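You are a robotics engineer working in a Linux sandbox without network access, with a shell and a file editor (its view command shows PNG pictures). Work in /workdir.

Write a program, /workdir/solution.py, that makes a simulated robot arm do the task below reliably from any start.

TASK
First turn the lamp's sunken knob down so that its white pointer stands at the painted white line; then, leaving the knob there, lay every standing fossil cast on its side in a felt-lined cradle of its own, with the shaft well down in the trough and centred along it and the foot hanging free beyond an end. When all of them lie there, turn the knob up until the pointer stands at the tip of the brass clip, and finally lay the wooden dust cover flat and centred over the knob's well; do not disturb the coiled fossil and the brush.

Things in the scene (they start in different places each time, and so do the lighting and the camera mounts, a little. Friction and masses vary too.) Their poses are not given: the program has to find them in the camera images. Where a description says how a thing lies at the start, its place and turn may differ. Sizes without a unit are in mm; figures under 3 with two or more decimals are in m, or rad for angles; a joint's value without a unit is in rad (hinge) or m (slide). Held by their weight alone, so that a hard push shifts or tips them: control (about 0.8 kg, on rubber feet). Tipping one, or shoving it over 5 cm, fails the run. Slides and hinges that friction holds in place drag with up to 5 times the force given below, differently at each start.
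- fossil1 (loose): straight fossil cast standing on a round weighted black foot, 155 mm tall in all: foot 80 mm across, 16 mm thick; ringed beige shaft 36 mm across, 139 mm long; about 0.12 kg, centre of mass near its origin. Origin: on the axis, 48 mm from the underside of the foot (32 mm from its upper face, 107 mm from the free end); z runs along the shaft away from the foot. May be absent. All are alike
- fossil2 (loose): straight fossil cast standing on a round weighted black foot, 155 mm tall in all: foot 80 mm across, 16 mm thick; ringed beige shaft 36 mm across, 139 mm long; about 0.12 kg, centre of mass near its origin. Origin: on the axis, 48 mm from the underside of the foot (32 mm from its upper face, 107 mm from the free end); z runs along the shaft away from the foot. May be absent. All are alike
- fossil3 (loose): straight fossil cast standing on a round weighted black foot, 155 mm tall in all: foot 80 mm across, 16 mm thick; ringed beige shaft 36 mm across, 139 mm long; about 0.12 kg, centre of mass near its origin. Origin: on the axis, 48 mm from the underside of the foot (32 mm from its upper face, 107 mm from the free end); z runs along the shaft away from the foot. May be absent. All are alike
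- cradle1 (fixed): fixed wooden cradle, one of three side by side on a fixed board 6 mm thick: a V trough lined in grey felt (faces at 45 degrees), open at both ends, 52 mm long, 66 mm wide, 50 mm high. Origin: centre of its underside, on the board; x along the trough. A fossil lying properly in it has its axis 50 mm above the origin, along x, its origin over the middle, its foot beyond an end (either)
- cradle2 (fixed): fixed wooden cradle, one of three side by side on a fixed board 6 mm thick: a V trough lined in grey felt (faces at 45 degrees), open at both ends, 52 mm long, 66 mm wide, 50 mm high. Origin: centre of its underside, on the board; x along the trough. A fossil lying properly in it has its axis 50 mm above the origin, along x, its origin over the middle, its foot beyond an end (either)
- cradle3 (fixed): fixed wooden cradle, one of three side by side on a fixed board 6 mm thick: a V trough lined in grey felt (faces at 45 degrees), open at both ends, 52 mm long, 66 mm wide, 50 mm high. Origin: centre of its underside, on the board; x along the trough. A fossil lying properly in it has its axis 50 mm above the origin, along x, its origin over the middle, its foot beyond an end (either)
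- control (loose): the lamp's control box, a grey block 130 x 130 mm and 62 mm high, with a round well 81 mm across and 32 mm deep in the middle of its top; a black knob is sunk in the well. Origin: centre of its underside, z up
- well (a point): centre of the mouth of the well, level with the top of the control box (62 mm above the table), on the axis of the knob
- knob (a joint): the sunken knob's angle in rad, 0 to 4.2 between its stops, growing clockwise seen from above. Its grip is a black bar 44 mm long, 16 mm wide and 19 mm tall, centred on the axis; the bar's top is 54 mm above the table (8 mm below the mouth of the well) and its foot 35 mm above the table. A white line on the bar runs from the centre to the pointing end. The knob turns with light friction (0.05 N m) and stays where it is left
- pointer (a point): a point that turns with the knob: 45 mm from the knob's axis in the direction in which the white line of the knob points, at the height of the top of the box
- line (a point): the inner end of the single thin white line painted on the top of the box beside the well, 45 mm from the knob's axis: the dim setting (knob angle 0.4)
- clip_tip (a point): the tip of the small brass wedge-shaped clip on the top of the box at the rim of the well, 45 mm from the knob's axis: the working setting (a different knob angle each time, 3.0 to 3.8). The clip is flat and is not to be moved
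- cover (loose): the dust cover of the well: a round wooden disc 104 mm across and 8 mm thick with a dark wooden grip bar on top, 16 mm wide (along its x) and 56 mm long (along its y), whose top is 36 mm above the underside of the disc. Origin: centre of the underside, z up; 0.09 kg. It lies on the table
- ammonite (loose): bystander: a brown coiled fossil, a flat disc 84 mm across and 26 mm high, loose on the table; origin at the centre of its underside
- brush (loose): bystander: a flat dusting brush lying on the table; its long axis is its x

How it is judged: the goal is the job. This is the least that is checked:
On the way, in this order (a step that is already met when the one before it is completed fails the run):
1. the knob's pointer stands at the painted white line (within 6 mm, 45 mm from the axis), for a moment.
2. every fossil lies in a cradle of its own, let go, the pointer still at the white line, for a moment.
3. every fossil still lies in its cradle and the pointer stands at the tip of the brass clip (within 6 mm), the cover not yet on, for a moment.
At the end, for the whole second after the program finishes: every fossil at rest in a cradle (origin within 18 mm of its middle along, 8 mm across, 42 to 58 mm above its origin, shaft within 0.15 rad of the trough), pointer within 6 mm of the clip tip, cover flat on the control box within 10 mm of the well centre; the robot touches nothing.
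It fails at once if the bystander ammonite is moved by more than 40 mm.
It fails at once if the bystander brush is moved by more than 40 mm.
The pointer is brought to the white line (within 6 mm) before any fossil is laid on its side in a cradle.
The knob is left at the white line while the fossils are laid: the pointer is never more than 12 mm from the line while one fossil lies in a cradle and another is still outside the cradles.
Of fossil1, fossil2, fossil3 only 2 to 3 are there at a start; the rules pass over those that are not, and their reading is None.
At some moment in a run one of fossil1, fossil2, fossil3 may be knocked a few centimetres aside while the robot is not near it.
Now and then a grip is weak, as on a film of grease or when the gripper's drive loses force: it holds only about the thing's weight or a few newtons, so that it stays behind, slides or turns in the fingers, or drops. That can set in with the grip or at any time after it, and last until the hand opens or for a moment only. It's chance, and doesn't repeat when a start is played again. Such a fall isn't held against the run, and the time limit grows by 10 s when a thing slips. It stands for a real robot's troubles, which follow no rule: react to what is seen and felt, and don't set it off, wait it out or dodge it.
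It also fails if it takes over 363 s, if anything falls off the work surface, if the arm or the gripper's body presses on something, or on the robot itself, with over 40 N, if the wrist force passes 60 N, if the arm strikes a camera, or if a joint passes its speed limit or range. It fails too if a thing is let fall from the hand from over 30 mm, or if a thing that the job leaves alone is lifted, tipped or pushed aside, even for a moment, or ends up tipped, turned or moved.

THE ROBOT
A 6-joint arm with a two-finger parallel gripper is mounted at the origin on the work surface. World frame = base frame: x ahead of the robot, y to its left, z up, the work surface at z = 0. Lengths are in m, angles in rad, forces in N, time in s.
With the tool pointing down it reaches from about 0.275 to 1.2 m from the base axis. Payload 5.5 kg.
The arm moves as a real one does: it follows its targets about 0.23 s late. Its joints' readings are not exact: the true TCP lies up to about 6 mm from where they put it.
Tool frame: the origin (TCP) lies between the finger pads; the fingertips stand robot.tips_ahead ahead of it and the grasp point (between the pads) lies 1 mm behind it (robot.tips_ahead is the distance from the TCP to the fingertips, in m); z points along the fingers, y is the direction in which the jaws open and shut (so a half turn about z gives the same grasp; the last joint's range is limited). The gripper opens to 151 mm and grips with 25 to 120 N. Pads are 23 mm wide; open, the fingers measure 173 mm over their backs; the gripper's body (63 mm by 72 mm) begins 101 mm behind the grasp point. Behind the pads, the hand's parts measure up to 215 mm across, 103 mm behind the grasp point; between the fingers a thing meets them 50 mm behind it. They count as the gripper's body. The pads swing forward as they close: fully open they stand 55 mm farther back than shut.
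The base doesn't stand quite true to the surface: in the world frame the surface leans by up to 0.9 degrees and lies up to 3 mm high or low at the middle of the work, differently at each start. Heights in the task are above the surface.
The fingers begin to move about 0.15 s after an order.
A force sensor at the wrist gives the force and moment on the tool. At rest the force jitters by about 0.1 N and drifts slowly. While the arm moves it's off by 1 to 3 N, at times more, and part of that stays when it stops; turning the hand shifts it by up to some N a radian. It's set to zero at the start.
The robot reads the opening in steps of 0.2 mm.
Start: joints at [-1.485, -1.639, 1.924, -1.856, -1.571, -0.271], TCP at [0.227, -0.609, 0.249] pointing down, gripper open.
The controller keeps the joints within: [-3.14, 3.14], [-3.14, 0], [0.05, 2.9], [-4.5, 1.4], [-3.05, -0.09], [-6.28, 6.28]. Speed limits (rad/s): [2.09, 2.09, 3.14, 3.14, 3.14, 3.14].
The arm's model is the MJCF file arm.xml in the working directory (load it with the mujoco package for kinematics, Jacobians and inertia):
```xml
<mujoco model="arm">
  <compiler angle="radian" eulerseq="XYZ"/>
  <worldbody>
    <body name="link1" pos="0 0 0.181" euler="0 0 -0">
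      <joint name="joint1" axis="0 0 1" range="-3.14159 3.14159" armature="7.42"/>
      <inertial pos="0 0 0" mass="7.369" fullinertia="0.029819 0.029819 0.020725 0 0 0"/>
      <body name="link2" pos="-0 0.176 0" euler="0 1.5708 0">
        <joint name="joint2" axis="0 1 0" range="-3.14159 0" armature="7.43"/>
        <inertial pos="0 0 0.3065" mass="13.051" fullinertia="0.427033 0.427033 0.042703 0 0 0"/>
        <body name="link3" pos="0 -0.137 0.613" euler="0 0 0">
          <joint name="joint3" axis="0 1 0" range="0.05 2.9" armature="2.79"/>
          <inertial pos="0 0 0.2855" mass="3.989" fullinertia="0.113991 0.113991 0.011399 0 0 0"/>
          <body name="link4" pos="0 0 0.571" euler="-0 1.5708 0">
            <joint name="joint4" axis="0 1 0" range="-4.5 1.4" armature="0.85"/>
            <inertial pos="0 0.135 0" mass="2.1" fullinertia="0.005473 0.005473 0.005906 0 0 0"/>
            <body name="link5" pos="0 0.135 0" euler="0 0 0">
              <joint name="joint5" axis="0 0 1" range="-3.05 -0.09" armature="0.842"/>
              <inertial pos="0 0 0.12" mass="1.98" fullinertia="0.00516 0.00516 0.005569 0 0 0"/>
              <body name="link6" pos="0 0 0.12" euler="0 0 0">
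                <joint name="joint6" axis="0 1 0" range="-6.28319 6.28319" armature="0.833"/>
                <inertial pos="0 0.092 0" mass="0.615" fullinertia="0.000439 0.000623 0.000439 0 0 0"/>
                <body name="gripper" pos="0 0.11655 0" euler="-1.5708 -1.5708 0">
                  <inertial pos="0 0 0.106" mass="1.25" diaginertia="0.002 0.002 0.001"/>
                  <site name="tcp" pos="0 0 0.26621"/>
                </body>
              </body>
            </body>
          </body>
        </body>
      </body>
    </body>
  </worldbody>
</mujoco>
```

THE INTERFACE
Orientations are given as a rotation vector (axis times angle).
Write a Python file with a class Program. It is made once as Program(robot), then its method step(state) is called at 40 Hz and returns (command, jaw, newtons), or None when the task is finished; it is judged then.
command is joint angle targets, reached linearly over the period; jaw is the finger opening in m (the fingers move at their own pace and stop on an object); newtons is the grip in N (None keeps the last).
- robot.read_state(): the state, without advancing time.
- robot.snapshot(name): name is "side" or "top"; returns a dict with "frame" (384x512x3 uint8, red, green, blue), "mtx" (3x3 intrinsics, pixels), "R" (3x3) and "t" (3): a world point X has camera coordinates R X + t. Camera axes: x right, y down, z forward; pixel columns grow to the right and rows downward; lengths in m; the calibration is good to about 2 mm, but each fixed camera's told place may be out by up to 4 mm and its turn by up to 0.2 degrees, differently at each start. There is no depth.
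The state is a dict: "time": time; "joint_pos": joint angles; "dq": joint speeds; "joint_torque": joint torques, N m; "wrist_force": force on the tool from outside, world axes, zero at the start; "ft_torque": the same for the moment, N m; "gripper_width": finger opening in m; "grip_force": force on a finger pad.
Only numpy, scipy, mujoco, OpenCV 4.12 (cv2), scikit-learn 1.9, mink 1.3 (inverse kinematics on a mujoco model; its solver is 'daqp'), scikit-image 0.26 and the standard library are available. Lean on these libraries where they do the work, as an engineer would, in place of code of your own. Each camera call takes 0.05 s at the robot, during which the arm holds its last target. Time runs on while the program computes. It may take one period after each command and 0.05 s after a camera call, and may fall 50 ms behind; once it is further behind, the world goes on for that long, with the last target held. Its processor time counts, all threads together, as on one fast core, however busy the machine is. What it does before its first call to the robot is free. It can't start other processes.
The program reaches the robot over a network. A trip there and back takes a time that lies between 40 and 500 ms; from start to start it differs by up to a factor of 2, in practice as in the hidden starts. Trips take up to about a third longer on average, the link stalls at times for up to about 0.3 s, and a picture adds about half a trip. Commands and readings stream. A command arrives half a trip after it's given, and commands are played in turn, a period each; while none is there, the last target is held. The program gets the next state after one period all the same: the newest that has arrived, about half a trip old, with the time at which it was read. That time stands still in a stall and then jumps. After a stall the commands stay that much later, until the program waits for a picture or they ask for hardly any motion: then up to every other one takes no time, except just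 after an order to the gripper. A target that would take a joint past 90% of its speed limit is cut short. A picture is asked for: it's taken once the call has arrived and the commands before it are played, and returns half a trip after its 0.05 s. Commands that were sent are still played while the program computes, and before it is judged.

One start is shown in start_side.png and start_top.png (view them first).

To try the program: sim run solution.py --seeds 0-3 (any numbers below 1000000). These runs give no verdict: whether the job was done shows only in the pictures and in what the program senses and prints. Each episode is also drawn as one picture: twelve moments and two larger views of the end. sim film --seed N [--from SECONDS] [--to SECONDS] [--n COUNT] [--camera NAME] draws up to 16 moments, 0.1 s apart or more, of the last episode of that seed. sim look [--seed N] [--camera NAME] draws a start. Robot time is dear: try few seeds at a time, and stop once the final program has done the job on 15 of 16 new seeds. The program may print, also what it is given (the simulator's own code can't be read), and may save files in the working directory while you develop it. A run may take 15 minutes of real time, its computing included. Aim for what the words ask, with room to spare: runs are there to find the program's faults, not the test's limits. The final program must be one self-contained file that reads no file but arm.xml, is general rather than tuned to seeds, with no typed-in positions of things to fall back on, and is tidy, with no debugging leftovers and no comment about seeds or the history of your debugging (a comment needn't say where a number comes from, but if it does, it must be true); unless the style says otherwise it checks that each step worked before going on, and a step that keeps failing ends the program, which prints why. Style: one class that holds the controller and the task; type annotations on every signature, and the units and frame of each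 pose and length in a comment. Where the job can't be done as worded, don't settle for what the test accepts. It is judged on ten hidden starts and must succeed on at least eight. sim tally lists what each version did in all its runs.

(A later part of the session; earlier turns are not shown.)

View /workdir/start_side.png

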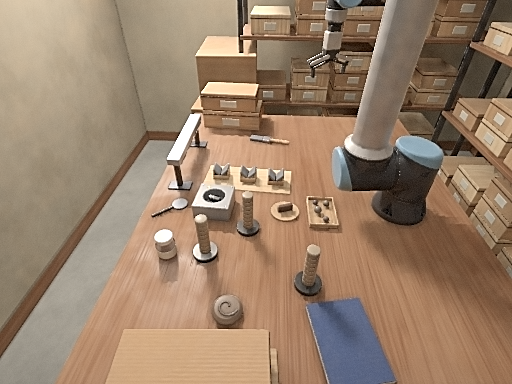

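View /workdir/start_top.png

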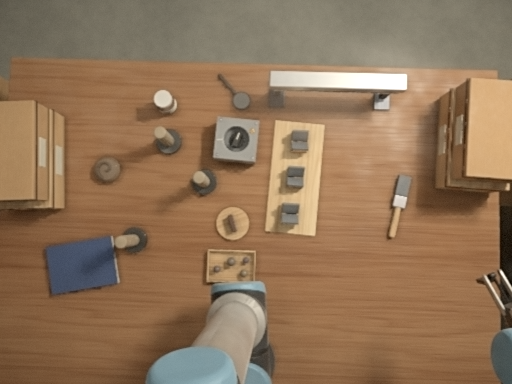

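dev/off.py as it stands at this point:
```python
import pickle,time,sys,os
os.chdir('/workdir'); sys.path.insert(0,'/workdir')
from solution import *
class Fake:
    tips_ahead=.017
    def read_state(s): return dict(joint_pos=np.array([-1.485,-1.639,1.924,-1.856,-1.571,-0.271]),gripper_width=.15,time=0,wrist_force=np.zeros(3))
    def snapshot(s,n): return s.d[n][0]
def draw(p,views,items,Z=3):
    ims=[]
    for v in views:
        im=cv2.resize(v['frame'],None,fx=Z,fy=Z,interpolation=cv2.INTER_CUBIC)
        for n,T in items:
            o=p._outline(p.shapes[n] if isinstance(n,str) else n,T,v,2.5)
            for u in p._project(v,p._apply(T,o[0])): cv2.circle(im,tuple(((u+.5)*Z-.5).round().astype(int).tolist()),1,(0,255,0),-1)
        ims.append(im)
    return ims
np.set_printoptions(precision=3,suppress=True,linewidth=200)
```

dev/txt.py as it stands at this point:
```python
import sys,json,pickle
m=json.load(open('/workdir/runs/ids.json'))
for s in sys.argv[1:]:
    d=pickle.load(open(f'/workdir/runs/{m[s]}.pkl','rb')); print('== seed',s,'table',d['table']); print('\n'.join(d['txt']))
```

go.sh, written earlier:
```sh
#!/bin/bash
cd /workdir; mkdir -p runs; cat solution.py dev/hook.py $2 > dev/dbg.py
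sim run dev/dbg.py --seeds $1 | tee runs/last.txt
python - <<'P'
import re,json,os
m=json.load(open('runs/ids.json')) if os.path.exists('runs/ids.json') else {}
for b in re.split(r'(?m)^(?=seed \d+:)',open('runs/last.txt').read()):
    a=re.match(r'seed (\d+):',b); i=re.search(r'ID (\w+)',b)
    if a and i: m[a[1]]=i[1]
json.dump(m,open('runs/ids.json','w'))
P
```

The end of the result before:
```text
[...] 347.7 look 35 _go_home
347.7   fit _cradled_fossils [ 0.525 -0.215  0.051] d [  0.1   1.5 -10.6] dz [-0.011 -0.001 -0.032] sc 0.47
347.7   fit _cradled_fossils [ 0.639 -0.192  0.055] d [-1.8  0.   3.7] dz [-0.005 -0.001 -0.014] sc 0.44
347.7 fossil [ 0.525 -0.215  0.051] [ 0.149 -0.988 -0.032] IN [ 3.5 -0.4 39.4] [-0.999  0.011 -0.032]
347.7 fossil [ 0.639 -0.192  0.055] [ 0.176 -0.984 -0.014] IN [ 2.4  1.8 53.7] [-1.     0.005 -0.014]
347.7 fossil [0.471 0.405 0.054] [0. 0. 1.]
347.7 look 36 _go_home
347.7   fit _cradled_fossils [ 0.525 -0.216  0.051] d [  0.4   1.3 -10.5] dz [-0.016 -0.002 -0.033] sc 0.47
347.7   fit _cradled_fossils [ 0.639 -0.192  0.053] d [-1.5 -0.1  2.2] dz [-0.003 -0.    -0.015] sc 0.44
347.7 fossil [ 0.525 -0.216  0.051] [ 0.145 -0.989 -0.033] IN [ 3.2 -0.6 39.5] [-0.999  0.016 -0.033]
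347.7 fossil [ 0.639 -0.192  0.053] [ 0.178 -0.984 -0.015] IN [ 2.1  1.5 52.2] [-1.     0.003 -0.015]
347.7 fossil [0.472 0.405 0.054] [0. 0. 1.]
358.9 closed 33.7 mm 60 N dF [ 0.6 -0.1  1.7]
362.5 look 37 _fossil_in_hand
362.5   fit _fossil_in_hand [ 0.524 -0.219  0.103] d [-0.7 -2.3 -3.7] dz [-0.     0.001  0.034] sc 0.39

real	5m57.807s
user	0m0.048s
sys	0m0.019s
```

```bash
cd /workdir; cat > dev/t9.py <<'E'
from off import *
p=Program(Fake())
d=pickle.load(open('runs/0e98d5.pkl','rb')); log=d['log']
L=lambda k:[p._prepare(v) for v in pickle.load(open(f'runs/0e98d5_{k}.pkl','rb'))]
def crop(V,it,c,Z=7,sz=(480,520)):
    return np.vstack([cv2.getRectSubPix(im,sz,tuple((p._project(v,c)*Z).tolist())) for v,im in zip(V,draw(p,V,it,Z))])
for c in d['cradles']: print(c[:3,3],p._yaw(c))
F=lambda pos,z:p._aligned(np.eye(4),np.array(pos),np.array(z))
ims=[crop(L(4),[('cradle',c) for c in d['cradles']],np.array([.58,-.2,.03])),
 crop(L(7),[('fossil',F([.642,-.193,.083],[.19,-.98,-.019]))],np.array([.642,-.23,.09])),
 crop(L(10),[('fossil',F([.525,-.218,.096],[.17,-.98,.092]))],np.array([.525,-.25,.09])),
 crop(L(11),[('fossil',F([.524,-.217,.051],[.15,-.988,-.04])),('fossil',F([.639,-.191,.053],[.175,-.984,-.016]))],np.array([.58,-.22,.05]))]
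cv2.imwrite('pics/t.png',np.hstack(ims)[...,::-1])
for a,b in((26,34),(48.5,51),(61,67)):
  for r in log[(log[:,0]>a)&(log[:,0]<b)][::8]: print('%.1f'%r[0],r[7:10].round(1),r[10:13].round(2),(r[13]*1e3).round(1),r[14].round(0),round(r[6],2),round(p._tcp(r[1:7])[2,3]*1e3,1))
E
python dev/t9.py
```

View /workdir/pics/t.png

```text
[ 0.416 -0.248  0.   ] 1.6329005203099114
[ 0.525 -0.219  0.012] 1.7315595883447934
[ 0.641 -0.194  0.001] 1.7525581793164906
26.0 [-4.1 -0.3  0.2] [-0.    0.15  0.02] 34.0 0.0 0.42 63.0
26.2 [-4.  -0.3 -0.1] [-0.01  0.16  0.02] 34.0 0.0 0.42 59.9
26.4 [-3.9 -0.3 -0. ] [-0.01  0.16  0.01] 34.0 0.0 0.42 57.8
26.6 [-4.1 -0.2  0. ] [-0.02  0.16  0.02] 34.0 0.0 0.42 56.7
26.8 [-4.  -0.3  0. ] [-0.01  0.16  0.03] 34.0 0.0 0.42 56.4
26.9 [-4.  -0.3  0. ] [-0.02  0.16  0.02] 34.0 0.0 0.42 56.3
27.2 [-4.1 -0.3  0.1] [-0.02  0.16  0.03] 24.1 0.0 0.42 56.3
27.4 [-4.  -0.4  0.2] [-0.02  0.16  0.02] 21.3 0.0 0.42 56.3
27.6 [-11.8  -1.9  12.5] [-0.73  3.26 -0.12] 14.0 30.0 0.42 56.6
27.8 [-10.9  -2.1  11.9] [-0.77  2.93 -0.1 ] 13.3 39.0 0.42 56.8
28.0 [-11.   -2.3  11.8] [-0.78  2.92 -0.1 ] 13.3 39.0 0.42 56.8
28.2 [-10.9  -2.   11.8] [-0.77  2.92 -0.09] 13.3 39.0 0.42 56.7
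28.4 [-11.   -2.1  11.9] [-0.74  2.88 -0.12] 13.3 39.0 0.42 56.8
28.4 [-11.1  -2.   12. ] [-0.75  2.9  -0.12] 13.3 39.0 0.42 56.8
28.8 [-10.3  -1.1  11.2] [-0.29  2.46 -0.11] 13.3 40.0 0.35 56.8
29.0 [-9.5 -0.2 10.8] [ 0.11  2.1  -0.11] 13.3 40.0 0.3 56.8
29.2 [-9.1  0.5  9.7] [ 0.74  1.65 -0.11] 13.3 40.0 0.21 56.8
29.4 [-8.7  2.5  9.6] [ 1.69  1.15 -0.09] 13.3 40.0 0.09 56.8
29.6 [-8.7  5.2  8.5] [ 2.73  0.77 -0.09] 13.3 40.0 -0.05 56.8
29.8 [-7.9  2.9  7.4] [ 2.21  0.25 -0.08] 13.3 40.0 -0.2 56.8
30.0 [-8.4  1.4  7.1] [ 2.22  0.31 -0.06] 13.3 40.0 -0.37 56.8
30.1 [-9.7  0.4  8.1] [ 2.25  0.49 -0.06] 13.3 40.0 -0.5 56.9
30.4 [-10.5  -1.1   9. ] [ 2.31  0.94 -0.04] 13.3 40.0 -0.73 56.8
30.6 [-11.9  -2.6   9.9] [ 2.26  1.36 -0.03] 13.3 40.0 -0.91 56.8
30.8 [-12.7  -3.7  10.9] [ 2.16  1.75 -0.04] 13.3 40.0 -1.07 56.8
31.0 [-13.2  -5.2  12. ] [ 2.01  2.12 -0.02] 13.3 40.0 -1.23 56.8
31.2 [-13.2  -6.7  12.6] [ 1.82  2.42 -0.04] 13.3 40.0 -1.38 56.8
31.4 [-13.3  -8.   13. ] [ 1.61  2.65 -0.03] 13.3 40.0 -1.49 56.7
31.6 [-13.4  -8.8  13. ] [ 1.46  2.77 -0.02] 13.3 41.0 -1.58 56.8
31.8 [-13.   -9.4  13.5] [ 1.31  2.89 -0.03] 13.3 41.0 -1.65 56.8
32.0 [-13.1  -9.7  13.5] [ 1.24  2.92 -0.02] 13.3 41.0 -1.68 56.7
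32.2 [-12.9 -10.   13.5] [ 1.22  2.94 -0.02] 13.3 41.0 -1.7 56.7
32.4 [-13.   -9.9  13.4] [ 1.21  2.95 -0.02] 13.3 41.0 -1.7 56.8
32.6 [-12.9  -9.9  13.5] [ 1.22  2.95 -0.02] 13.3 41.0 -1.7 56.8
32.8 [-11.7 -10.4   8.5] [ 1.01  2.39 -0.  ] 13.7 35.0 -1.7 56.8
33.0 [ -6.4 -13.3   0.2] [-0.45  0.24  0.14] 19.4 0.0 -1.7 56.3
33.2 [ -6.3 -13.3   0.3] [-0.46  0.24  0.14] 25.1 0.0 -1.7 56.3
33.4 [ -6.2 -13.2   0.2] [-0.45  0.24  0.14] 27.5 0.0 -1.7 56.3
33.6 [ -6.  -13.2  -0. ] [-0.46  0.23  0.13] 27.5 0.0 -1.7 57.0
33.8 [ -5.6 -13.4   0.1] [-0.46  0.24  0.14] 27.5 0.0 -1.7 62.6
48.5 [ 2.4 -3.2  5.9] [-2.55 -0.1  -0.1 ] 69.9 0.0 0.56 120.2
48.7 [ 2.6 -3.1  5.9] [-2.54 -0.12 -0.09] 69.9 0.0 0.56 120.1
48.9 [ 2.6 -3.1  5.8] [-2.55 -0.11 -0.09] 67.3 0.0 0.56 120.0
49.1 [ 2.5 -2.9  5.8] [-2.55 -0.11 -0.09] 59.7 0.0 0.56 120.0
49.3 [ 2.5 -3.   5.9] [-2.55 -0.1  -0.08] 52.5 0.0 0.56 120.0
49.5 [ 2.6 -3.   5.9] [-2.55 -0.11 -0.1 ] 44.3 0.0 0.56 120.0
49.7 [ 3.  -3.1  5.6] [-2.57 -0.15 -0.14] 36.5 0.0 0.56 120.0
49.9 [ 1.6 -4.2 14.5] [-0.11  0.54  0.26] 33.5 60.0 0.56 120.3
50.1 [ 1.6 -4.2 14.6] [-0.12  0.53  0.26] 33.5 60.0 0.56 120.3
50.3 [ 1.6 -4.1 12.5] [-0.66  0.5   0.24] 33.5 60.0 0.56 120.3
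50.5 [ 2.3 -2.8  3.4] [-3.08 -0.1  -0.09] 33.3 61.0 0.56 124.3
50.7 [ 2.4 -2.6  4.1] [-3.05 -0.11 -0.09] 33.3 61.0 0.56 139.7
50.9 [ 1.9 -2.7  5.2] [-2.84 -0.11 -0.08] 33.3 61.0 0.56 163.5
61.0 [ -4.3 -13.2  -4.7] [-2.56 -0.29  0.25] 33.3 61.0 3.65 68.5
61.2 [ -4.3 -13.1  -4.6] [-2.56 -0.28  0.26] 33.3 61.0 3.65 68.4
61.4 [ -4.4 -13.1  -4.6] [-2.56 -0.28  0.25] 33.3 61.0 3.65 68.3
61.6 [ -4.5 -12.9  -4.8] [-2.56 -0.27  0.24] 33.3 61.0 3.65 67.9
61.8 [ -4.4 -13.   -4.8] [-2.56 -0.28  0.24] 33.3 61.0 3.65 67.4
62.0 [ -4.3 -12.9  -4.7] [-2.55 -0.28  0.25] 33.3 61.0 3.65 66.8
62.2 [ -4.3 -12.9  -4.7] [-2.55 -0.28  0.25] 33.3 61.0 3.65 66.1
62.4 [ -4.5 -12.8  -4.6] [-2.56 -0.28  0.24] 33.3 61.0 3.65 65.6
62.6 [ -4.4 -12.9  -4.6] [-2.55 -0.27  0.25] 33.3 61.0 3.65 64.9
62.8 [ -4.4 -13.   -4.7] [-2.57 -0.28  0.24] 33.3 61.0 3.65 64.3
63.0 [ -4.5 -12.8  -4.6] [-2.55 -0.28  0.25] 33.3 61.0 3.65 63.8
63.2 [ -4.4 -12.8  -4.7] [-2.56 -0.28  0.24] 33.3 61.0 3.65 63.1
63.4 [ -4.4 -12.9  -4.5] [-2.56 -0.28  0.25] 33.3 61.0 3.65 62.6
63.6 [ -4.3 -13.1  -4.7] [-2.56 -0.28  0.24] 33.3 61.0 3.65 61.9
63.8 [ -4.3 -12.9  -4.8] [-2.57 -0.28  0.25] 33.3 61.0 3.65 61.4
64.0 [ -4.4 -12.9  -4.7] [-2.57 -0.28  0.25] 33.3 61.0 3.65 60.8
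64.2 [ -4.4 -12.9  -4.7] [-2.56 -0.27  0.24] 33.3 61.0 3.65 60.1
64.4 [ -4.6 -13.1  -4.2] [-2.5  -0.21  0.3 ] 33.3 61.0 3.65 59.5
64.6 [ -5.2 -13.1  -3.4] [-2.28  0.02  0.47] 33.3 61.0 3.65 59.0
64.8 [ -5.6 -13.3  -2.4] [-2.04  0.24  0.65] 33.3 61.0 3.65 58.4
65.0 [ -5.9 -13.4  -1.8] [-1.87  0.32  0.7 ] 33.3 61.0 3.65 58.0
65.2 [ -4.4 -12.9  -3.3] [-2.17 -0.22  0.25] 36.8 0.0 3.65 58.4
65.4 [ -4.3 -12.9  -3.3] [-2.18 -0.2   0.24] 42.8 0.0 3.65 58.5
65.6 [ -4.4 -12.9  -3.1] [-2.17 -0.2   0.25] 47.3 0.0 3.65 58.6
65.8 [ -4.4 -13.   -3.3] [-2.18 -0.2   0.25] 54.2 0.0 3.65 58.6
66.0 [ -4.4 -13.   -3.1] [-2.17 -0.21  0.25] 56.1 0.0 3.65 58.5
66.2 [ -4.5 -12.9  -3.3] [-2.17 -0.21  0.25] 57.2 0.0 3.65 58.5
66.4 [ -4.4 -12.9  -3.3] [-2.18 -0.22  0.25] 57.2 0.0 3.65 58.6
66.6 [ -4.3 -12.8  -3.6] [-2.18 -0.21  0.26] 57.2 0.0 3.65 60.4
66.8 [ -4.4 -12.6  -3.5] [-2.17 -0.21  0.25] 57.2 0.0 3.65 67.9
```

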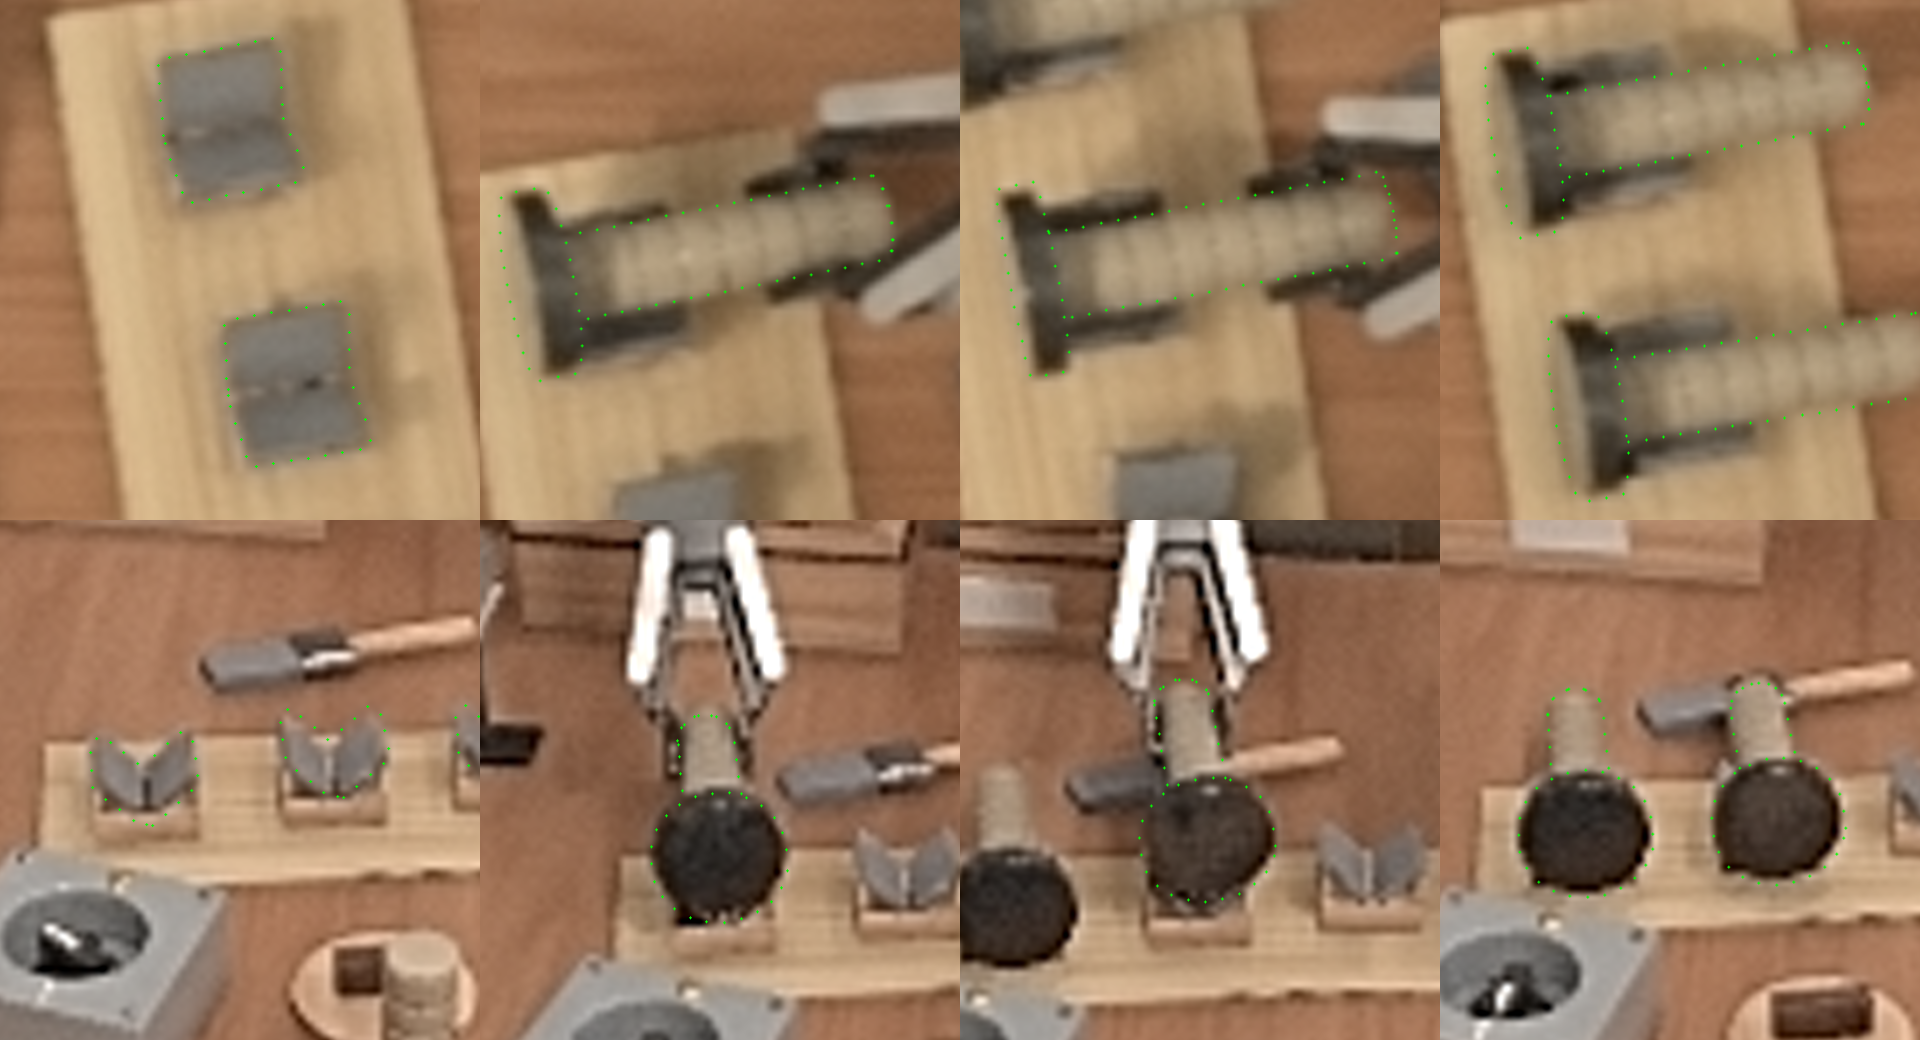

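```bash
cd /workdir; cat > dev/t10.py <<'E'
from off import *
p=Program(Fake())
d=pickle.load(open('runs/0e98d5.pkl','rb')); log=d['log']
L=lambda k:[p._prepare(v) for v in pickle.load(open(f'runs/0e98d5_{k}.pkl','rb'))]
ims=[]
for k,t in ((1,6.9),(2,8.4),(3,9.9),(6,43.1),(9,76.9),(7,57.1),(10,90.5)):
    r=log[np.searchsorted(log[:,0],t-.05)]; T=p._tcp(r[15:21]); w=r[13]+(.0025 if r[14]>5 else 0); a=np.arcsin(w/2/.08)
    V=L(k); sg=np.sign(p._apply(np.linalg.inv(T),-V[0]['R'].T@V[0]['t'])[0])
    links=[p._part(np.array([(sg*x,side*(.0237+l*np.sin(a))+.0085*np.cos(b),-.129+l*np.cos(a)+.0085*np.sin(b)) for x in(.016,.018) for l in(0,.08) for b in np.arange(16)*np.pi/8]),SILVER) for side in(-1,1)]
    back=.08*(1-np.cos(a))
    pads=[p._block((-.0115,s*w/2,-.017-back),(.0115,s*(w/2+.007),.017-back),DARK) for s in(-1,1)]
    col=[]
    for v in V:
        F,sc=p._fit(links,T,[v],(.018,.026,0,0,0,0)); G,s2=p._fit(pads,F,[v],(.005,.005,0,0,0,0))
        print(k,((F-T)[:2,3]*1e3).round(1),round(sc,2),((G-F)[:2,3]*1e3).round(1),round(s2,2))
        col.append(cv2.getRectSubPix(draw(p,[v],[(links+pads,F)],6)[0],(280,400),tuple((p._project(v,p._apply(T,np.array([0,0,-.05])))*6).tolist())))
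    print('   both',((p._fit(links,T,V,(.015,.015,.015,0,0,0))[0]-T)[:3,3]*1e3).round(1))
    ims.append(np.vstack(col))
cv2.imwrite('pics/t.png',np.hstack(ims)[...,::-1])
E
python dev/t10.py
```

View /workdir/pics/t.png

```text
1 [5.6 1.8] 0.64 [ 3.3 -2.7] 0.33
1 [-0.7  0.8] 0.68 [2.  2.8] 0.32
   both [3.5 1.6 1.2]
2 [6.2 0.8] 0.64 [2.9 0.1] 0.19
2 [ 0.1 -0. ] 0.65 [-1.1  2.2] 0.29
   both [3.6 0.  1.9]
3 [5.7 1.1] 0.62 [ 1.7 -4.8] 0.21
3 [ 0.3 -1.5] 0.68 [-4.7  1.4] 0.36
   both [3.3 0.1 0.8]
6 [-0.5 -0.2] 0.55 [ 1.7 -2.7] 0.36
6 [ 0.8 -6.6] 0.64 [0.5 8.5] 0.38
   both [-0.4 -0.2  2.9]
9 [-0.6  1.6] 0.53 [ 1.  -3.2] 0.27
9 [-0.1 -6.5] 0.6 [3.1 7.1] 0.33
   both [-0.1  1.   4.9]
7 [0.2 0.5] 0.6 [ 1.2 -3.8] 0.48
7 [-0.8  5.7] 0.64 [ 2.4 -1. ] 0.38
   both [ 0.6 -0.  -2.9]
10 [-0.8  0.1] 0.6 [ 1.6 -4.3] 0.44
10 [-0.8  0.3] 0.62 [-0.2 -0.7] 0.37
   both [-0.9  0.3  0.4]
```

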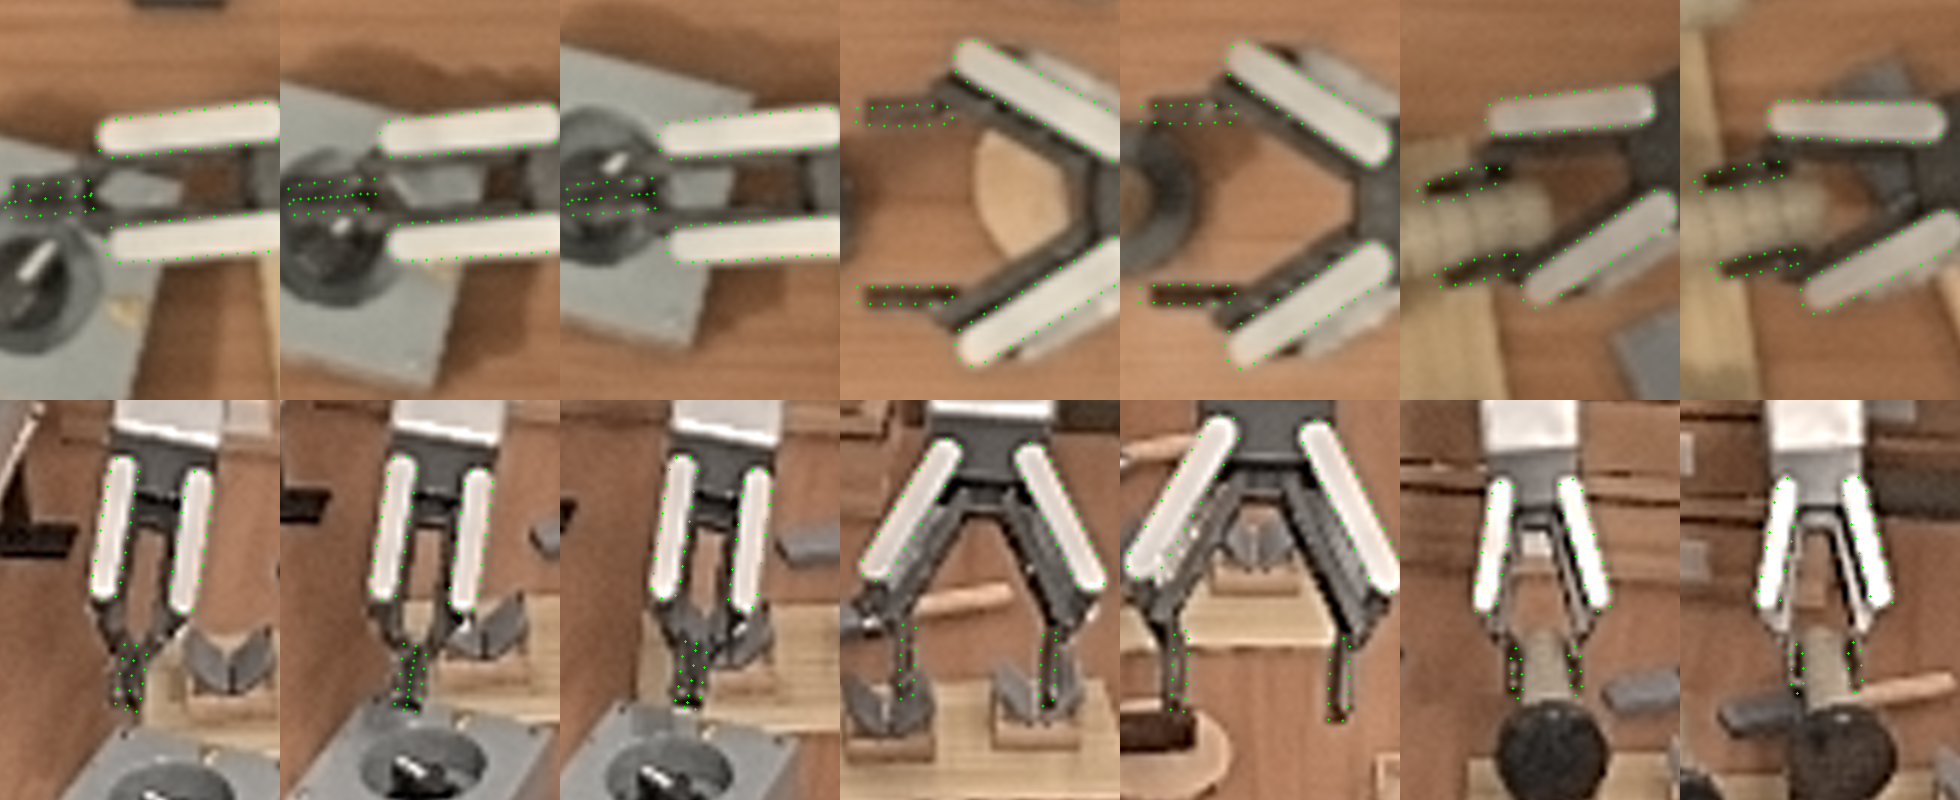

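```bash
cd /workdir; cat > dev/exp1.py <<'E'
_B2=Program
class Program(_B2):
    def _run(s):
        yield from s._calibrate()
        c=s._scan("control", 0.0, np.arange(6) * np.pi / 12, 3)[0][0][:3,3]; obs=[]
        for tilt,head in ((.5,0),(.7,.8),(.6,1.5),(.7,-.7),(0,0)):
            spot=c+.13*UP; z=np.array([-np.sin(head)*np.sin(tilt),np.cos(head)*np.sin(tilt),-np.cos(tilt)])
            m=sum((lambda e:e/np.linalg.norm(e))(-v['R'].T@v['t']-spot) for v in s.views[(tilt==0):])
            T=s._pose(spot,Rotation.align_vectors([z,m],[UP,(1,0,0)],[np.inf,1])[0].as_rotvec())
            yield from s._move(T,.15); s._look(); obs.append((len(s.looks)-1,s.joints.copy()))
        yield from s._map_scene(); c0=s.control.copy(); k0=len(s.looks)-1
        try: yield from s._set_knob('line')
        except RuntimeError as e: print(e)
        pickle.dump((obs,k0,len(s.looks)-1,s.camera_shifts,s.kq),open(f'/workdir/runs/{s.id}_exp.pkl','wb'))
    def _close(s,*a):
        s.kq=s.joints.copy(); yield from super()._close(*a)
E
dev/go.sh 1-5 dev/exp1.py | grep -v drawn; python dev/txt.py 1 2 3 4 5 | grep -E "dial|closed|seed"
```

```bash
cd /workdir; cat > dev/t11.py <<'E'
from off import *
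# mean appearance of a cradle, rectified on its near end face and from above
A=[];B=[]
for i in range(32):
    r=Fake(); r.d=pickle.load(open(f'data/s{i}.pkl','rb')); p=Program(r); p.views=p._look()
    C=p._find_cradles(); z=np.median([c[2,3] for c in C]); print(i,np.array([c[2,3] for c in C])*1e3)
    for c in C:
        if abs(c[2,3]-z)>.003: continue
        top,side=p.views
        cs=p._fit(p.shapes['cradle'],c,[side],(.008,0,.003,0,0,0))[0]
        eye=p._apply(np.linalg.inv(cs),-side['R'].T@side['t'])
        if abs(eye[1]/eye[0])<.08:
            zz,y=np.meshgrid(np.arange(.10,-.02,-.0002),np.arange(-.05,.05,.0002),indexing='ij')
            A.append(cv2.remap(side['frame'],p._project(side,p._apply(cs,np.dstack([y*0+.026,y,zz]))),None,cv2.INTER_CUBIC))
        ct=p._fit(p.shapes['cradle'],c,[top],(.008,.003,0,0,0,0))[0]
        x,y=np.meshgrid(np.arange(.06,-.06,-.0002),np.arange(-.05,.05,.0002),indexing='ij')
        B.append(cv2.remap(top['frame'],p._project(top,p._apply(ct,np.dstack([x,y,y*0+.045]))),None,cv2.INTER_CUBIC))
a=np.mean(A,0).astype(np.uint8); b=np.mean(B,0).astype(np.uint8); print(len(A))
for im in(a,b):
    for k in range(0,600,50):
        for j in range(0,500,50): cv2.circle(im,(j,k),1,(0,255,0),-1)
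cv2.imwrite('pics/t.png',cv2.resize(np.hstack([a[:600],b[:600]]),None,fx=1.5,fy=1.5)[...,::-1])
E
OMP_NUM_THREADS=1 python dev/t11.py | paste - - - -
```

View /workdir/pics/t.png

```text
seed 1: ran (51.05 s, 5.38 s of it while the program computed)
  peaks (forces smoothed over 0.04 s; joint_speed as a share of its limit): {'wrist_N': 21.73, 'joint_speed': 0.43}
  printed:
    ID 146467
seed 2: ran (52.88 s, 5.54 s of it while the program computed)
  peaks (forces smoothed over 0.04 s; joint_speed as a share of its limit): {'wrist_N': 22.62, 'joint_speed': 0.44}
  printed:
    ID 3178eb
seed 3: ran (53.92 s, 5.71 s of it while the program computed)
  peaks (forces smoothed over 0.04 s; joint_speed as a share of its limit): {'wrist_N': 19.46, 'joint_speed': 0.45}
  printed:
    ID 64ddf5
seed 4: ran (46.42 s, 5.38 s of it while the program computed)
  peaks (forces smoothed over 0.04 s; joint_speed as a share of its limit): {'wrist_N': 22.21, 'joint_speed': 0.45}
  printed:
    ID f85f1b
    a pose is out of the arm's reach
seed 5: ran (54.4 s, 5.45 s of it while the program computed)
  peaks (forces smoothed over 0.04 s; joint_speed as a share of its limit): {'wrist_N': 20.29, 'joint_speed': 0.43}
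  printed:
    ID c18a68
5 run
== seed 1 table [-0.00665798 -0.00215166 -0.00018374]
25.3 dial {'pointer': 6.219, 'clip': 5.114, 'line': 1.754} [669.   60.5  -7.3] 0.081
37.3 closed 13.5 mm 39 N dF [-5.6 -2.1 10.4]
49.3 dial {'pointer': 1.756, 'clip': 5.105, 'line': 1.78} [670.6  59.1  -7.2] 0.104
== seed 2 table [-0.00222404  0.01446089 -0.0045385 ]
26.2 dial {'pointer': 6.215, 'clip': 4.817, 'line': 1.815} [611.1  84.1  -4.3] 0.144
38.9 closed 13.5 mm 39 N dF [-6.6 -3.5 12.2]
51.1 dial {'pointer': 1.858, 'clip': 4.817, 'line': 1.85} [615.5  81.4  -4.9] 0.14
== seed 3 table [-0.00038075 -0.00321071 -0.00545773]
27.0 dial {'pointer': 6.075, 'clip': 4.904, 'line': 1.824} [602.5 145.2  -7.9] 0.098
39.5 closed 13.7 mm 39 N dF [-6.5 -4.2 12.9]
52.0 dial {'pointer': 1.849, 'clip': 4.922, 'line': 1.833} [607.5 141.6  -7.2] 0.118
== seed 4 table [-0.03331905 -0.01236289  0.01931045]
25.3 dial {'pointer': 6.286, 'clip': 5.297, 'line': 2.007} [567.   87.6  -3.3] 0.294
37.3 closed 13.5 mm 39 N dF [-6.4 -3.  11.5]
== seed 5 table [-0.00877079  0.0038177   0.00191284]
28.0 dial {'pointer': 6.238, 'clip': 5.271, 'line': 1.684} [620.1  21.3  -7.1] 0.015
40.5 closed 13.5 mm 39 N dF [-5.6  1.8 10.9]
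52.5 dial {'pointer': 1.726, 'clip': 5.271, 'line': 1.693} [623.4  18.6  -6.6] 0.036
```

```text
0 [5.01  7.365 1.183]	1 [ 6.479 13.065 11.514]	2 [-3.614 -4.245 -8.414]	3 [8.638 6.921 4.685]
4 [ 0.947 15.931  8.013]	5 [ 8.722  9.151 -1.038]	6 [13.853 15.441 16.515]	7 [ 5.087 11.511  6.66 ]
8 [21.11  20.219 14.006]	9 [-1.164  4.824 -7.026]	10 [4.89  1.25  6.027]	11 [12.123 13.118 10.784]
12 [21.95  21.32  20.364]	13 [ 6.681 15.224  6.276]	14 [11.815 20.928 20.576]	15 [11.904  6.319  5.253]
16 [20.201 14.662 20.091]	17 [19.007 18.098 16.418]	18 [3.999 2.017 3.409]	19 [18.462 18.383 20.911]
20 [18.209 14.728  2.437]	21 [ 9.149  9.527 15.312]	22 [8.353 2.804 0.739]	23 [17.592  3.424 13.127]
24 [16.657 15.672 18.15 ]	25 [16.687 15.344 18.427]	26 [9.033 6.837 4.572]	27 [2.773 2.355 2.9  ]
28 [10.115 19.669  8.675]	29 [13.605 13.183 13.169]	30 [15.771 16.121 12.345]	31 [12.546 17.668 21.307]
30
```

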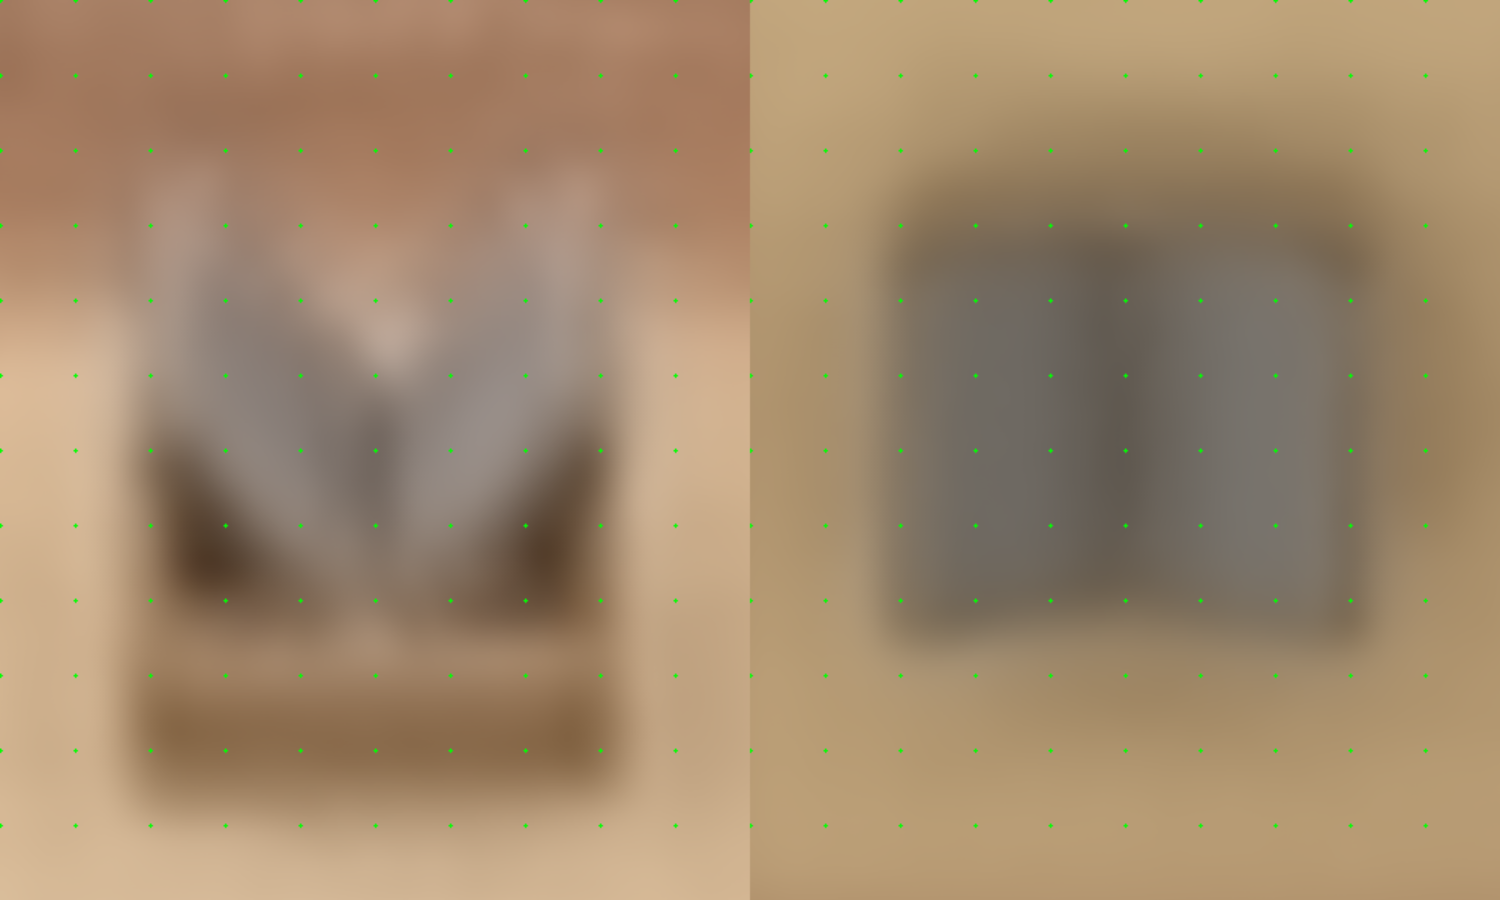

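```bash
cd /workdir; cat > dev/t12.py <<'E'
from off import *
import json
m=json.load(open('runs/ids.json')); p=Program(Fake())
for s in '1235':
    i=m[s]; obs,k0,k1,sh,kq=pickle.load(open(f'runs/{i}_exp.pkl','rb')); d=pickle.load(open(f'runs/{i}.pkl','rb')); log=d['log']
    L=lambda k:[p._prepare(v) for v in pickle.load(open(f'runs/{i}_{k}.pkl','rb'))]
    print('seed',s,sh)
    for k,q in obs:
        T=p._tcp(q); V=L(k); o=[]
        for v in V:
            F,sc=p._fit(p.shapes['fingers'],T,[v],(.012,.016,0,0,0,0)); o+=[((F-T)[:2,3]*1e3).round(1),round(sc,2)]
        print('  ',T[:3,2].round(2),*o)
    j=np.argmax(log[:,14]>20)
    for a in (-20,0,20,40,60,80,100,120): r=log[j+a]; print('     dev',((p._tcp(r[1:7])-p._tcp(kq))[:3,3]*1e3).round(2),r[7:10].round(1))
    V=L(k0); S=p.shapes['control']
    for name,sh_ in (('all',S),('well',S[1:]),('box',S[:1]),('boxluma',[(S[0][0],S[0][1],np.array([0,0,0,4.]))])):
        C=p._fit(S,d['control'],V,(.01,.01,.005,0,0,.1))[0]
        print('   ',name,[((p._fit(sh_,C,[v],(.005,.005,0,0,0,0))[0]-p._tcp(kq))[:2,3]*1e3).round(1) for v in V])
R=pickle.load(open('data/R.pkl','rb'))
for n in('control','cover','fossil'): z=[R[i][n][0][0][2,3]*1e3 for i in R]; print(n,np.mean(z),np.std(z))
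E
python dev/t12.py
```

```text
seed 1 {'top': array([-0.007,  0.001, -0.   ]), 'side': array([-0.001, -0.002, -0.   ])}
   [-0.    0.48 -0.88] [0.2 1.2] 0.51 [-0.6  1. ] 0.65
   [-0.46  0.45 -0.76] [0.6 0.6] 0.54 [-0.2  1.4] 0.65
   [-0.56  0.04 -0.83] [-0.6  1.6] 0.59 [0.9 0.9] 0.66
   [ 0.42  0.49 -0.76] [0.6 0.6] 0.47 [ 0.3 -1.4] 0.62
   [-0. -0. -1.] [-9.8  3.2] 0.02 [0.9 2.5] 0.49
     dev [-0.   -0.02  0.04] [1.8 5.3 0.2]
     dev [ 0.12 -0.3   0.26] [-4.1  3.  11.9]
     dev [ 0.15 -0.28  0.43] [-3.8  3.  10.5]
     dev [ 0.14 -0.19  0.43] [-4.2  4.6 10.7]
     dev [0.1  0.13 0.43] [-5.   9.1 12.3]
     dev [-0.14  0.63  0.37] [-10.3  16.2  16.8]
     dev [-0.09  0.61  0.38] [-10.7  15.8  15.7]
     dev [-0.17  0.48  0.39] [-13.6  14.3  16.6]
    all [array([ 0.2, -0.3]), array([ 0.5, -0.7])]
    well [array([-0.5, -0.3]), array([ 0.3, -0.6])]
    box [array([ 1.7, -0.4]), array([ 1.1, -1.9])]
    boxluma [array([ 1.2, -0.3]), array([0.3, 2.1])]
seed 2 {'top': array([-0.   , -0.008, -0.001]), 'side': array([-0.008,  0.   , -0.001])}
   [-0.    0.48 -0.88] [-0.2  3.6] 0.51 [0.8 0.6] 0.64
   [-0.46  0.45 -0.76] [0.8 0.3] 0.52 [0.4 0.6] 0.61
   [-0.56  0.04 -0.83] [2.  2.3] 0.53 [1.  1.5] 0.6
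   [ 0.42  0.49 -0.76] [0.1 1.6] 0.5 [0.9 0.1] 0.7
   [ 0.  0. -1.] [ 3.7 10. ] 0.05 [1.  4.3] 0.45
     dev [-0.   -0.01  0.01] [-0.1  2.1 -0.1]
     dev [ 0.22 -0.41  0.29] [-5.1 -1.8  9.8]
     dev [ 0.18 -0.38  0.45] [-6.7 -1.5 12.4]
     dev [ 0.18 -0.27  0.44] [-6.5 -0.2 12.4]
     dev [0.18 0.23 0.45] [-7.5  5.8 14. ]
     dev [0.19 0.67 0.46] [-7.3 10.6 13.9]
     dev [0.13 0.62 0.44] [-9.5 10.6 15.2]
     dev [-0.03  0.48  0.42] [-12.7   7.6  17.4]
    all [array([-0.5, -0.6]), array([0.2, 0.1])]
    well [array([-1.7, -0.3]), array([-0.2,  0.4])]
    box [array([ 1.4, -0.9]), array([ 0.5, -4. ])]
    boxluma [array([ 1.2, -0.3]), array([ 1.3, -4.5])]
seed 3 {'top': array([ 0.002, -0.004, -0.   ]), 'side': array([-0.001, -0.005,  0.   ])}
   [-0.    0.48 -0.88] [0.3 3.2] 0.46 [ 2.  -1.8] 0.61
   [-0.46  0.45 -0.76] [ 2.5 -0.3] 0.47 [1.8 2.4] 0.6
   [-0.56  0.04 -0.83] [0.3 1.8] 0.46 [2.5 3.7] 0.58
   [ 0.42  0.49 -0.76] [0.8 1.9] 0.52 [1.9 0.2] 0.68
   [-0. -0. -1.] [ 4.1 20. ] 0.08 [1.6 3.8] 0.48
     dev [-0.   -0.01  0.04] [-1.3  0.2 -0. ]
     dev [ 0.2  -0.36  0.29] [-7.8 -4.1 14.7]
     dev [ 0.22 -0.39  0.48] [-8.  -4.1 12.7]
     dev [ 0.24 -0.26  0.46] [-7.7 -2.3 12.3]
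     dev [0.3  0.28 0.51] [-7.4  4.3 11.8]
     dev [0.42 0.56 0.52] [-4.8  6.4  9.5]
     dev [0.23 0.54 0.45] [-8.3  5.1 10.9]
     dev [0.08 0.43 0.43] [-10.6   3.4  14.1]
    all [array([-0.7, -0. ]), array([-0.1, -1. ])]
    well [array([-1.7, -0.3]), array([-0.2, -1.3])]
    box [array([1. , 0.3]), array([ 0.6, -4.5])]
    boxluma [array([1.3, 0.8]), array([-0.5,  1.1])]
seed 5 {'top': array([ 0.   , -0.001, -0.   ]), 'side': array([-0.002, -0.003, -0.   ])}
   [-0.    0.48 -0.88] [1.3 1.6] 0.52 [ 0.4 -1. ] 0.67
   [-0.46  0.45 -0.76] [1.2 0.5] 0.56 [ 0.6 -0.7] 0.67
   [-0.56  0.04 -0.83] [0.7 1.9] 0.58 [1.2 0.6] 0.62
   [ 0.42  0.49 -0.76] [1.5 1.5] 0.55 [ 0.7 -1.9] 0.64
   [ 0.  0. -1.] [ 8.1 -4.7] 0.01 [1.3 2.6] 0.53
     dev [ 0.02 -0.01  0.02] [-1.9 -2.7  0.1]
     dev [0.11 0.09 0.19] [-7.8 -0.5 12.5]
     dev [0.13 0.12 0.37] [-7.5 -0.8 10.8]
     dev [0.16 0.17 0.37] [-7.1  0.4 10.9]
     dev [0.06 0.59 0.32] [-8.2  4.1 12.8]
     dev [0.17 0.62 0.37] [-6.4  3.1 11.8]
     dev [0.04 0.63 0.32] [-7.6  2.2 13.5]
     dev [-0.12  0.5   0.29] [-9.3 -0.2 15.6]
    all [array([ 0.6, -0.1]), array([-0.4,  0. ])]
    well [array([0.3, 0.5]), array([-1. , -0.2])]
    box [array([ 2.7, -0.8]), array([1. , 0.9])]
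    boxluma [array([ 2.9, -0.4]), array([0.4, 2.9])]
control -0.9026948789531873 4.244608674959023
cover 3.9082810895218794 4.697886760880991
fossil 48.50729226363507 4.363848401736488
```

```bash
cd /workdir; cat > dev/t13.py <<'E'
from off import *
import json
m=json.load(open('runs/ids.json')); p=Program(Fake())
A=[];b=[]
for si,s in enumerate('1235'):
    i=m[s]; obs,k0,k1,sh,kq=pickle.load(open(f'runs/{i}_exp.pkl','rb')); d=pickle.load(open(f'runs/{i}.pkl','rb')); log=d['log']
    cal=[(int(t.split()[2]),log[np.searchsorted(log[:,0],float(t.split()[0])-.05),15:21]) for t in d['txt'] if 'look' in t and '_calibrate' in t]
    for k,q in cal+obs:
        T=p._tcp(q)
        for c,v in enumerate(pickle.load(open(f'runs/{i}_{k}.pkl','rb'))):
            if k<=3: v['t']=v['t']+sh[('top','side')[c]]
            v=p._prepare(v); F,sc=p._fit(p.shapes['fingers'],T,[v],(.012,.016,0,0,0,0))
            if sc<.35: continue
            ray=v['R']@T[:3,3]+v['t']; P=np.array([[1,0,-ray[0]/ray[2]],[0,1,-ray[1]/ray[2]]])@v['R']
            for a in(0,1):
                row=np.zeros(19); row[:3]=(P@T[:3,:3])[a]; row[3+si*4+c*2+a]=1; A.append(row); b.append((P@(F-T)[:3,3])[a]*1e3)
A=np.array(A); x=np.linalg.lstsq(A,b,rcond=None)[0]; print('tool offset',x[:3],'shifts',x[3:],'rms',np.std(A@x-b), np.sqrt(np.diag(np.linalg.inv(A.T@A)))[:3])
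for i in range(0,32,3):
    r=Fake(); r.d=pickle.load(open(f'data/s{i}.pkl','rb')); p=Program(r); p.views=p._look()
    C=p._find_cradles(); T=p._pose(np.mean([c[:3,3] for c in C],0)*[1,1,0],(0,0,np.mean([p._yaw(c) for c in C])))
    best=max((p._fit([p._block((-w,-l,0),(w,l,.006),PALE)],T,p.views,(.025,.02,.015,0,0,.15))[::-1]+(w,l) for w in(.07,.0725,.075,.0775,.08) for l in (.17,.1725,.175,.1775,.18)),key=lambda z:z[0])
    print(i,round(best[0],2),best[2:],best[1][2,3].round(4),[(np.linalg.inv(best[1])@c)[:2,3] for c in C],np.array([p._yaw(np.linalg.inv(best[1])@c) for c in C]))
E
OMP_NUM_THREADS=1 python dev/t13.py
```

```text
tool offset [ 1.639  0.06  -2.024] shifts [-0.569 -0.005 -0.47   2.272 -1.072 -0.249 -0.674  2.285 -0.592 -0.478 -1.517  2.659 -0.968 -0.44  -0.574  1.888] rms 0.7131334127083058 [0.485 0.355 0.399]
0 0.55 (0.08, 0.18) 0.0014 [array([-0.009,  0.116]), array([0.002, 0.004]), array([ 0.012, -0.114])] [-0.102  0.001  0.002]
3 0.57 (0.08, 0.18) 0.0002 [array([-0.003, -0.116]), array([0.003, 0.114]), array([-0.009, -0.004])] [-0.08  -0.1    0.039]
6 0.56 (0.0775, 0.1775) 0.0081 [array([ 0.01 , -0.114]), array([-0.001,  0.002]), array([-0.003,  0.112])] [-0.023 -0.021 -0.105]
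9 0.64 (0.08, 0.18) -0.0049 [array([-0.002, -0.117]), array([0.007, 0.116]), array([ 0.011, -0.004])] [-0.073  0.027  0.064]
12 0.6 (0.0775, 0.18) 0.0112 [array([ 0.006, -0.117]), array([-0.005,  0.111]), array([ 0.012, -0.004])] [ 0.01  -0.012 -0.11 ]
15 0.53 (0.0775, 0.1775) 0.0004 [array([-0.005, -0.115]), array([-0.   ,  0.117]), array([-0.003, -0.003])] [ 0.037 -0.029  0.057]
18 0.59 (0.08, 0.18) 0.002 [array([0.003, 0.114]), array([-0.005, -0.113]), array([ 0.01 , -0.001])] [-0.087  0.041  0.052]
21 0.57 (0.08, 0.1775) 0.0077 [array([-0.005, -0.003]), array([ 0.004, -0.118]), array([0.013, 0.113])] [-0.041 -0.035 -0.053]
24 0.61 (0.0775, 0.1775) 0.0111 [array([-0.006,  0.117]), array([ 0.004, -0.114]), array([0.004, 0.001])] [ 0.071  0.085 -0.026]
27 0.56 (0.0775, 0.18) -0.0014 [array([-0.016, -0.003]), array([-0.015, -0.113]), array([0.007, 0.121])] [-0.052  0.097  0.004]
30 0.53 (0.0775, 0.1775) 0.0096 [array([-0.014,  0.   ]), array([-0.002,  0.113]), array([ 0.013, -0.11 ])] [ 0.056 -0.104  0.124]
```

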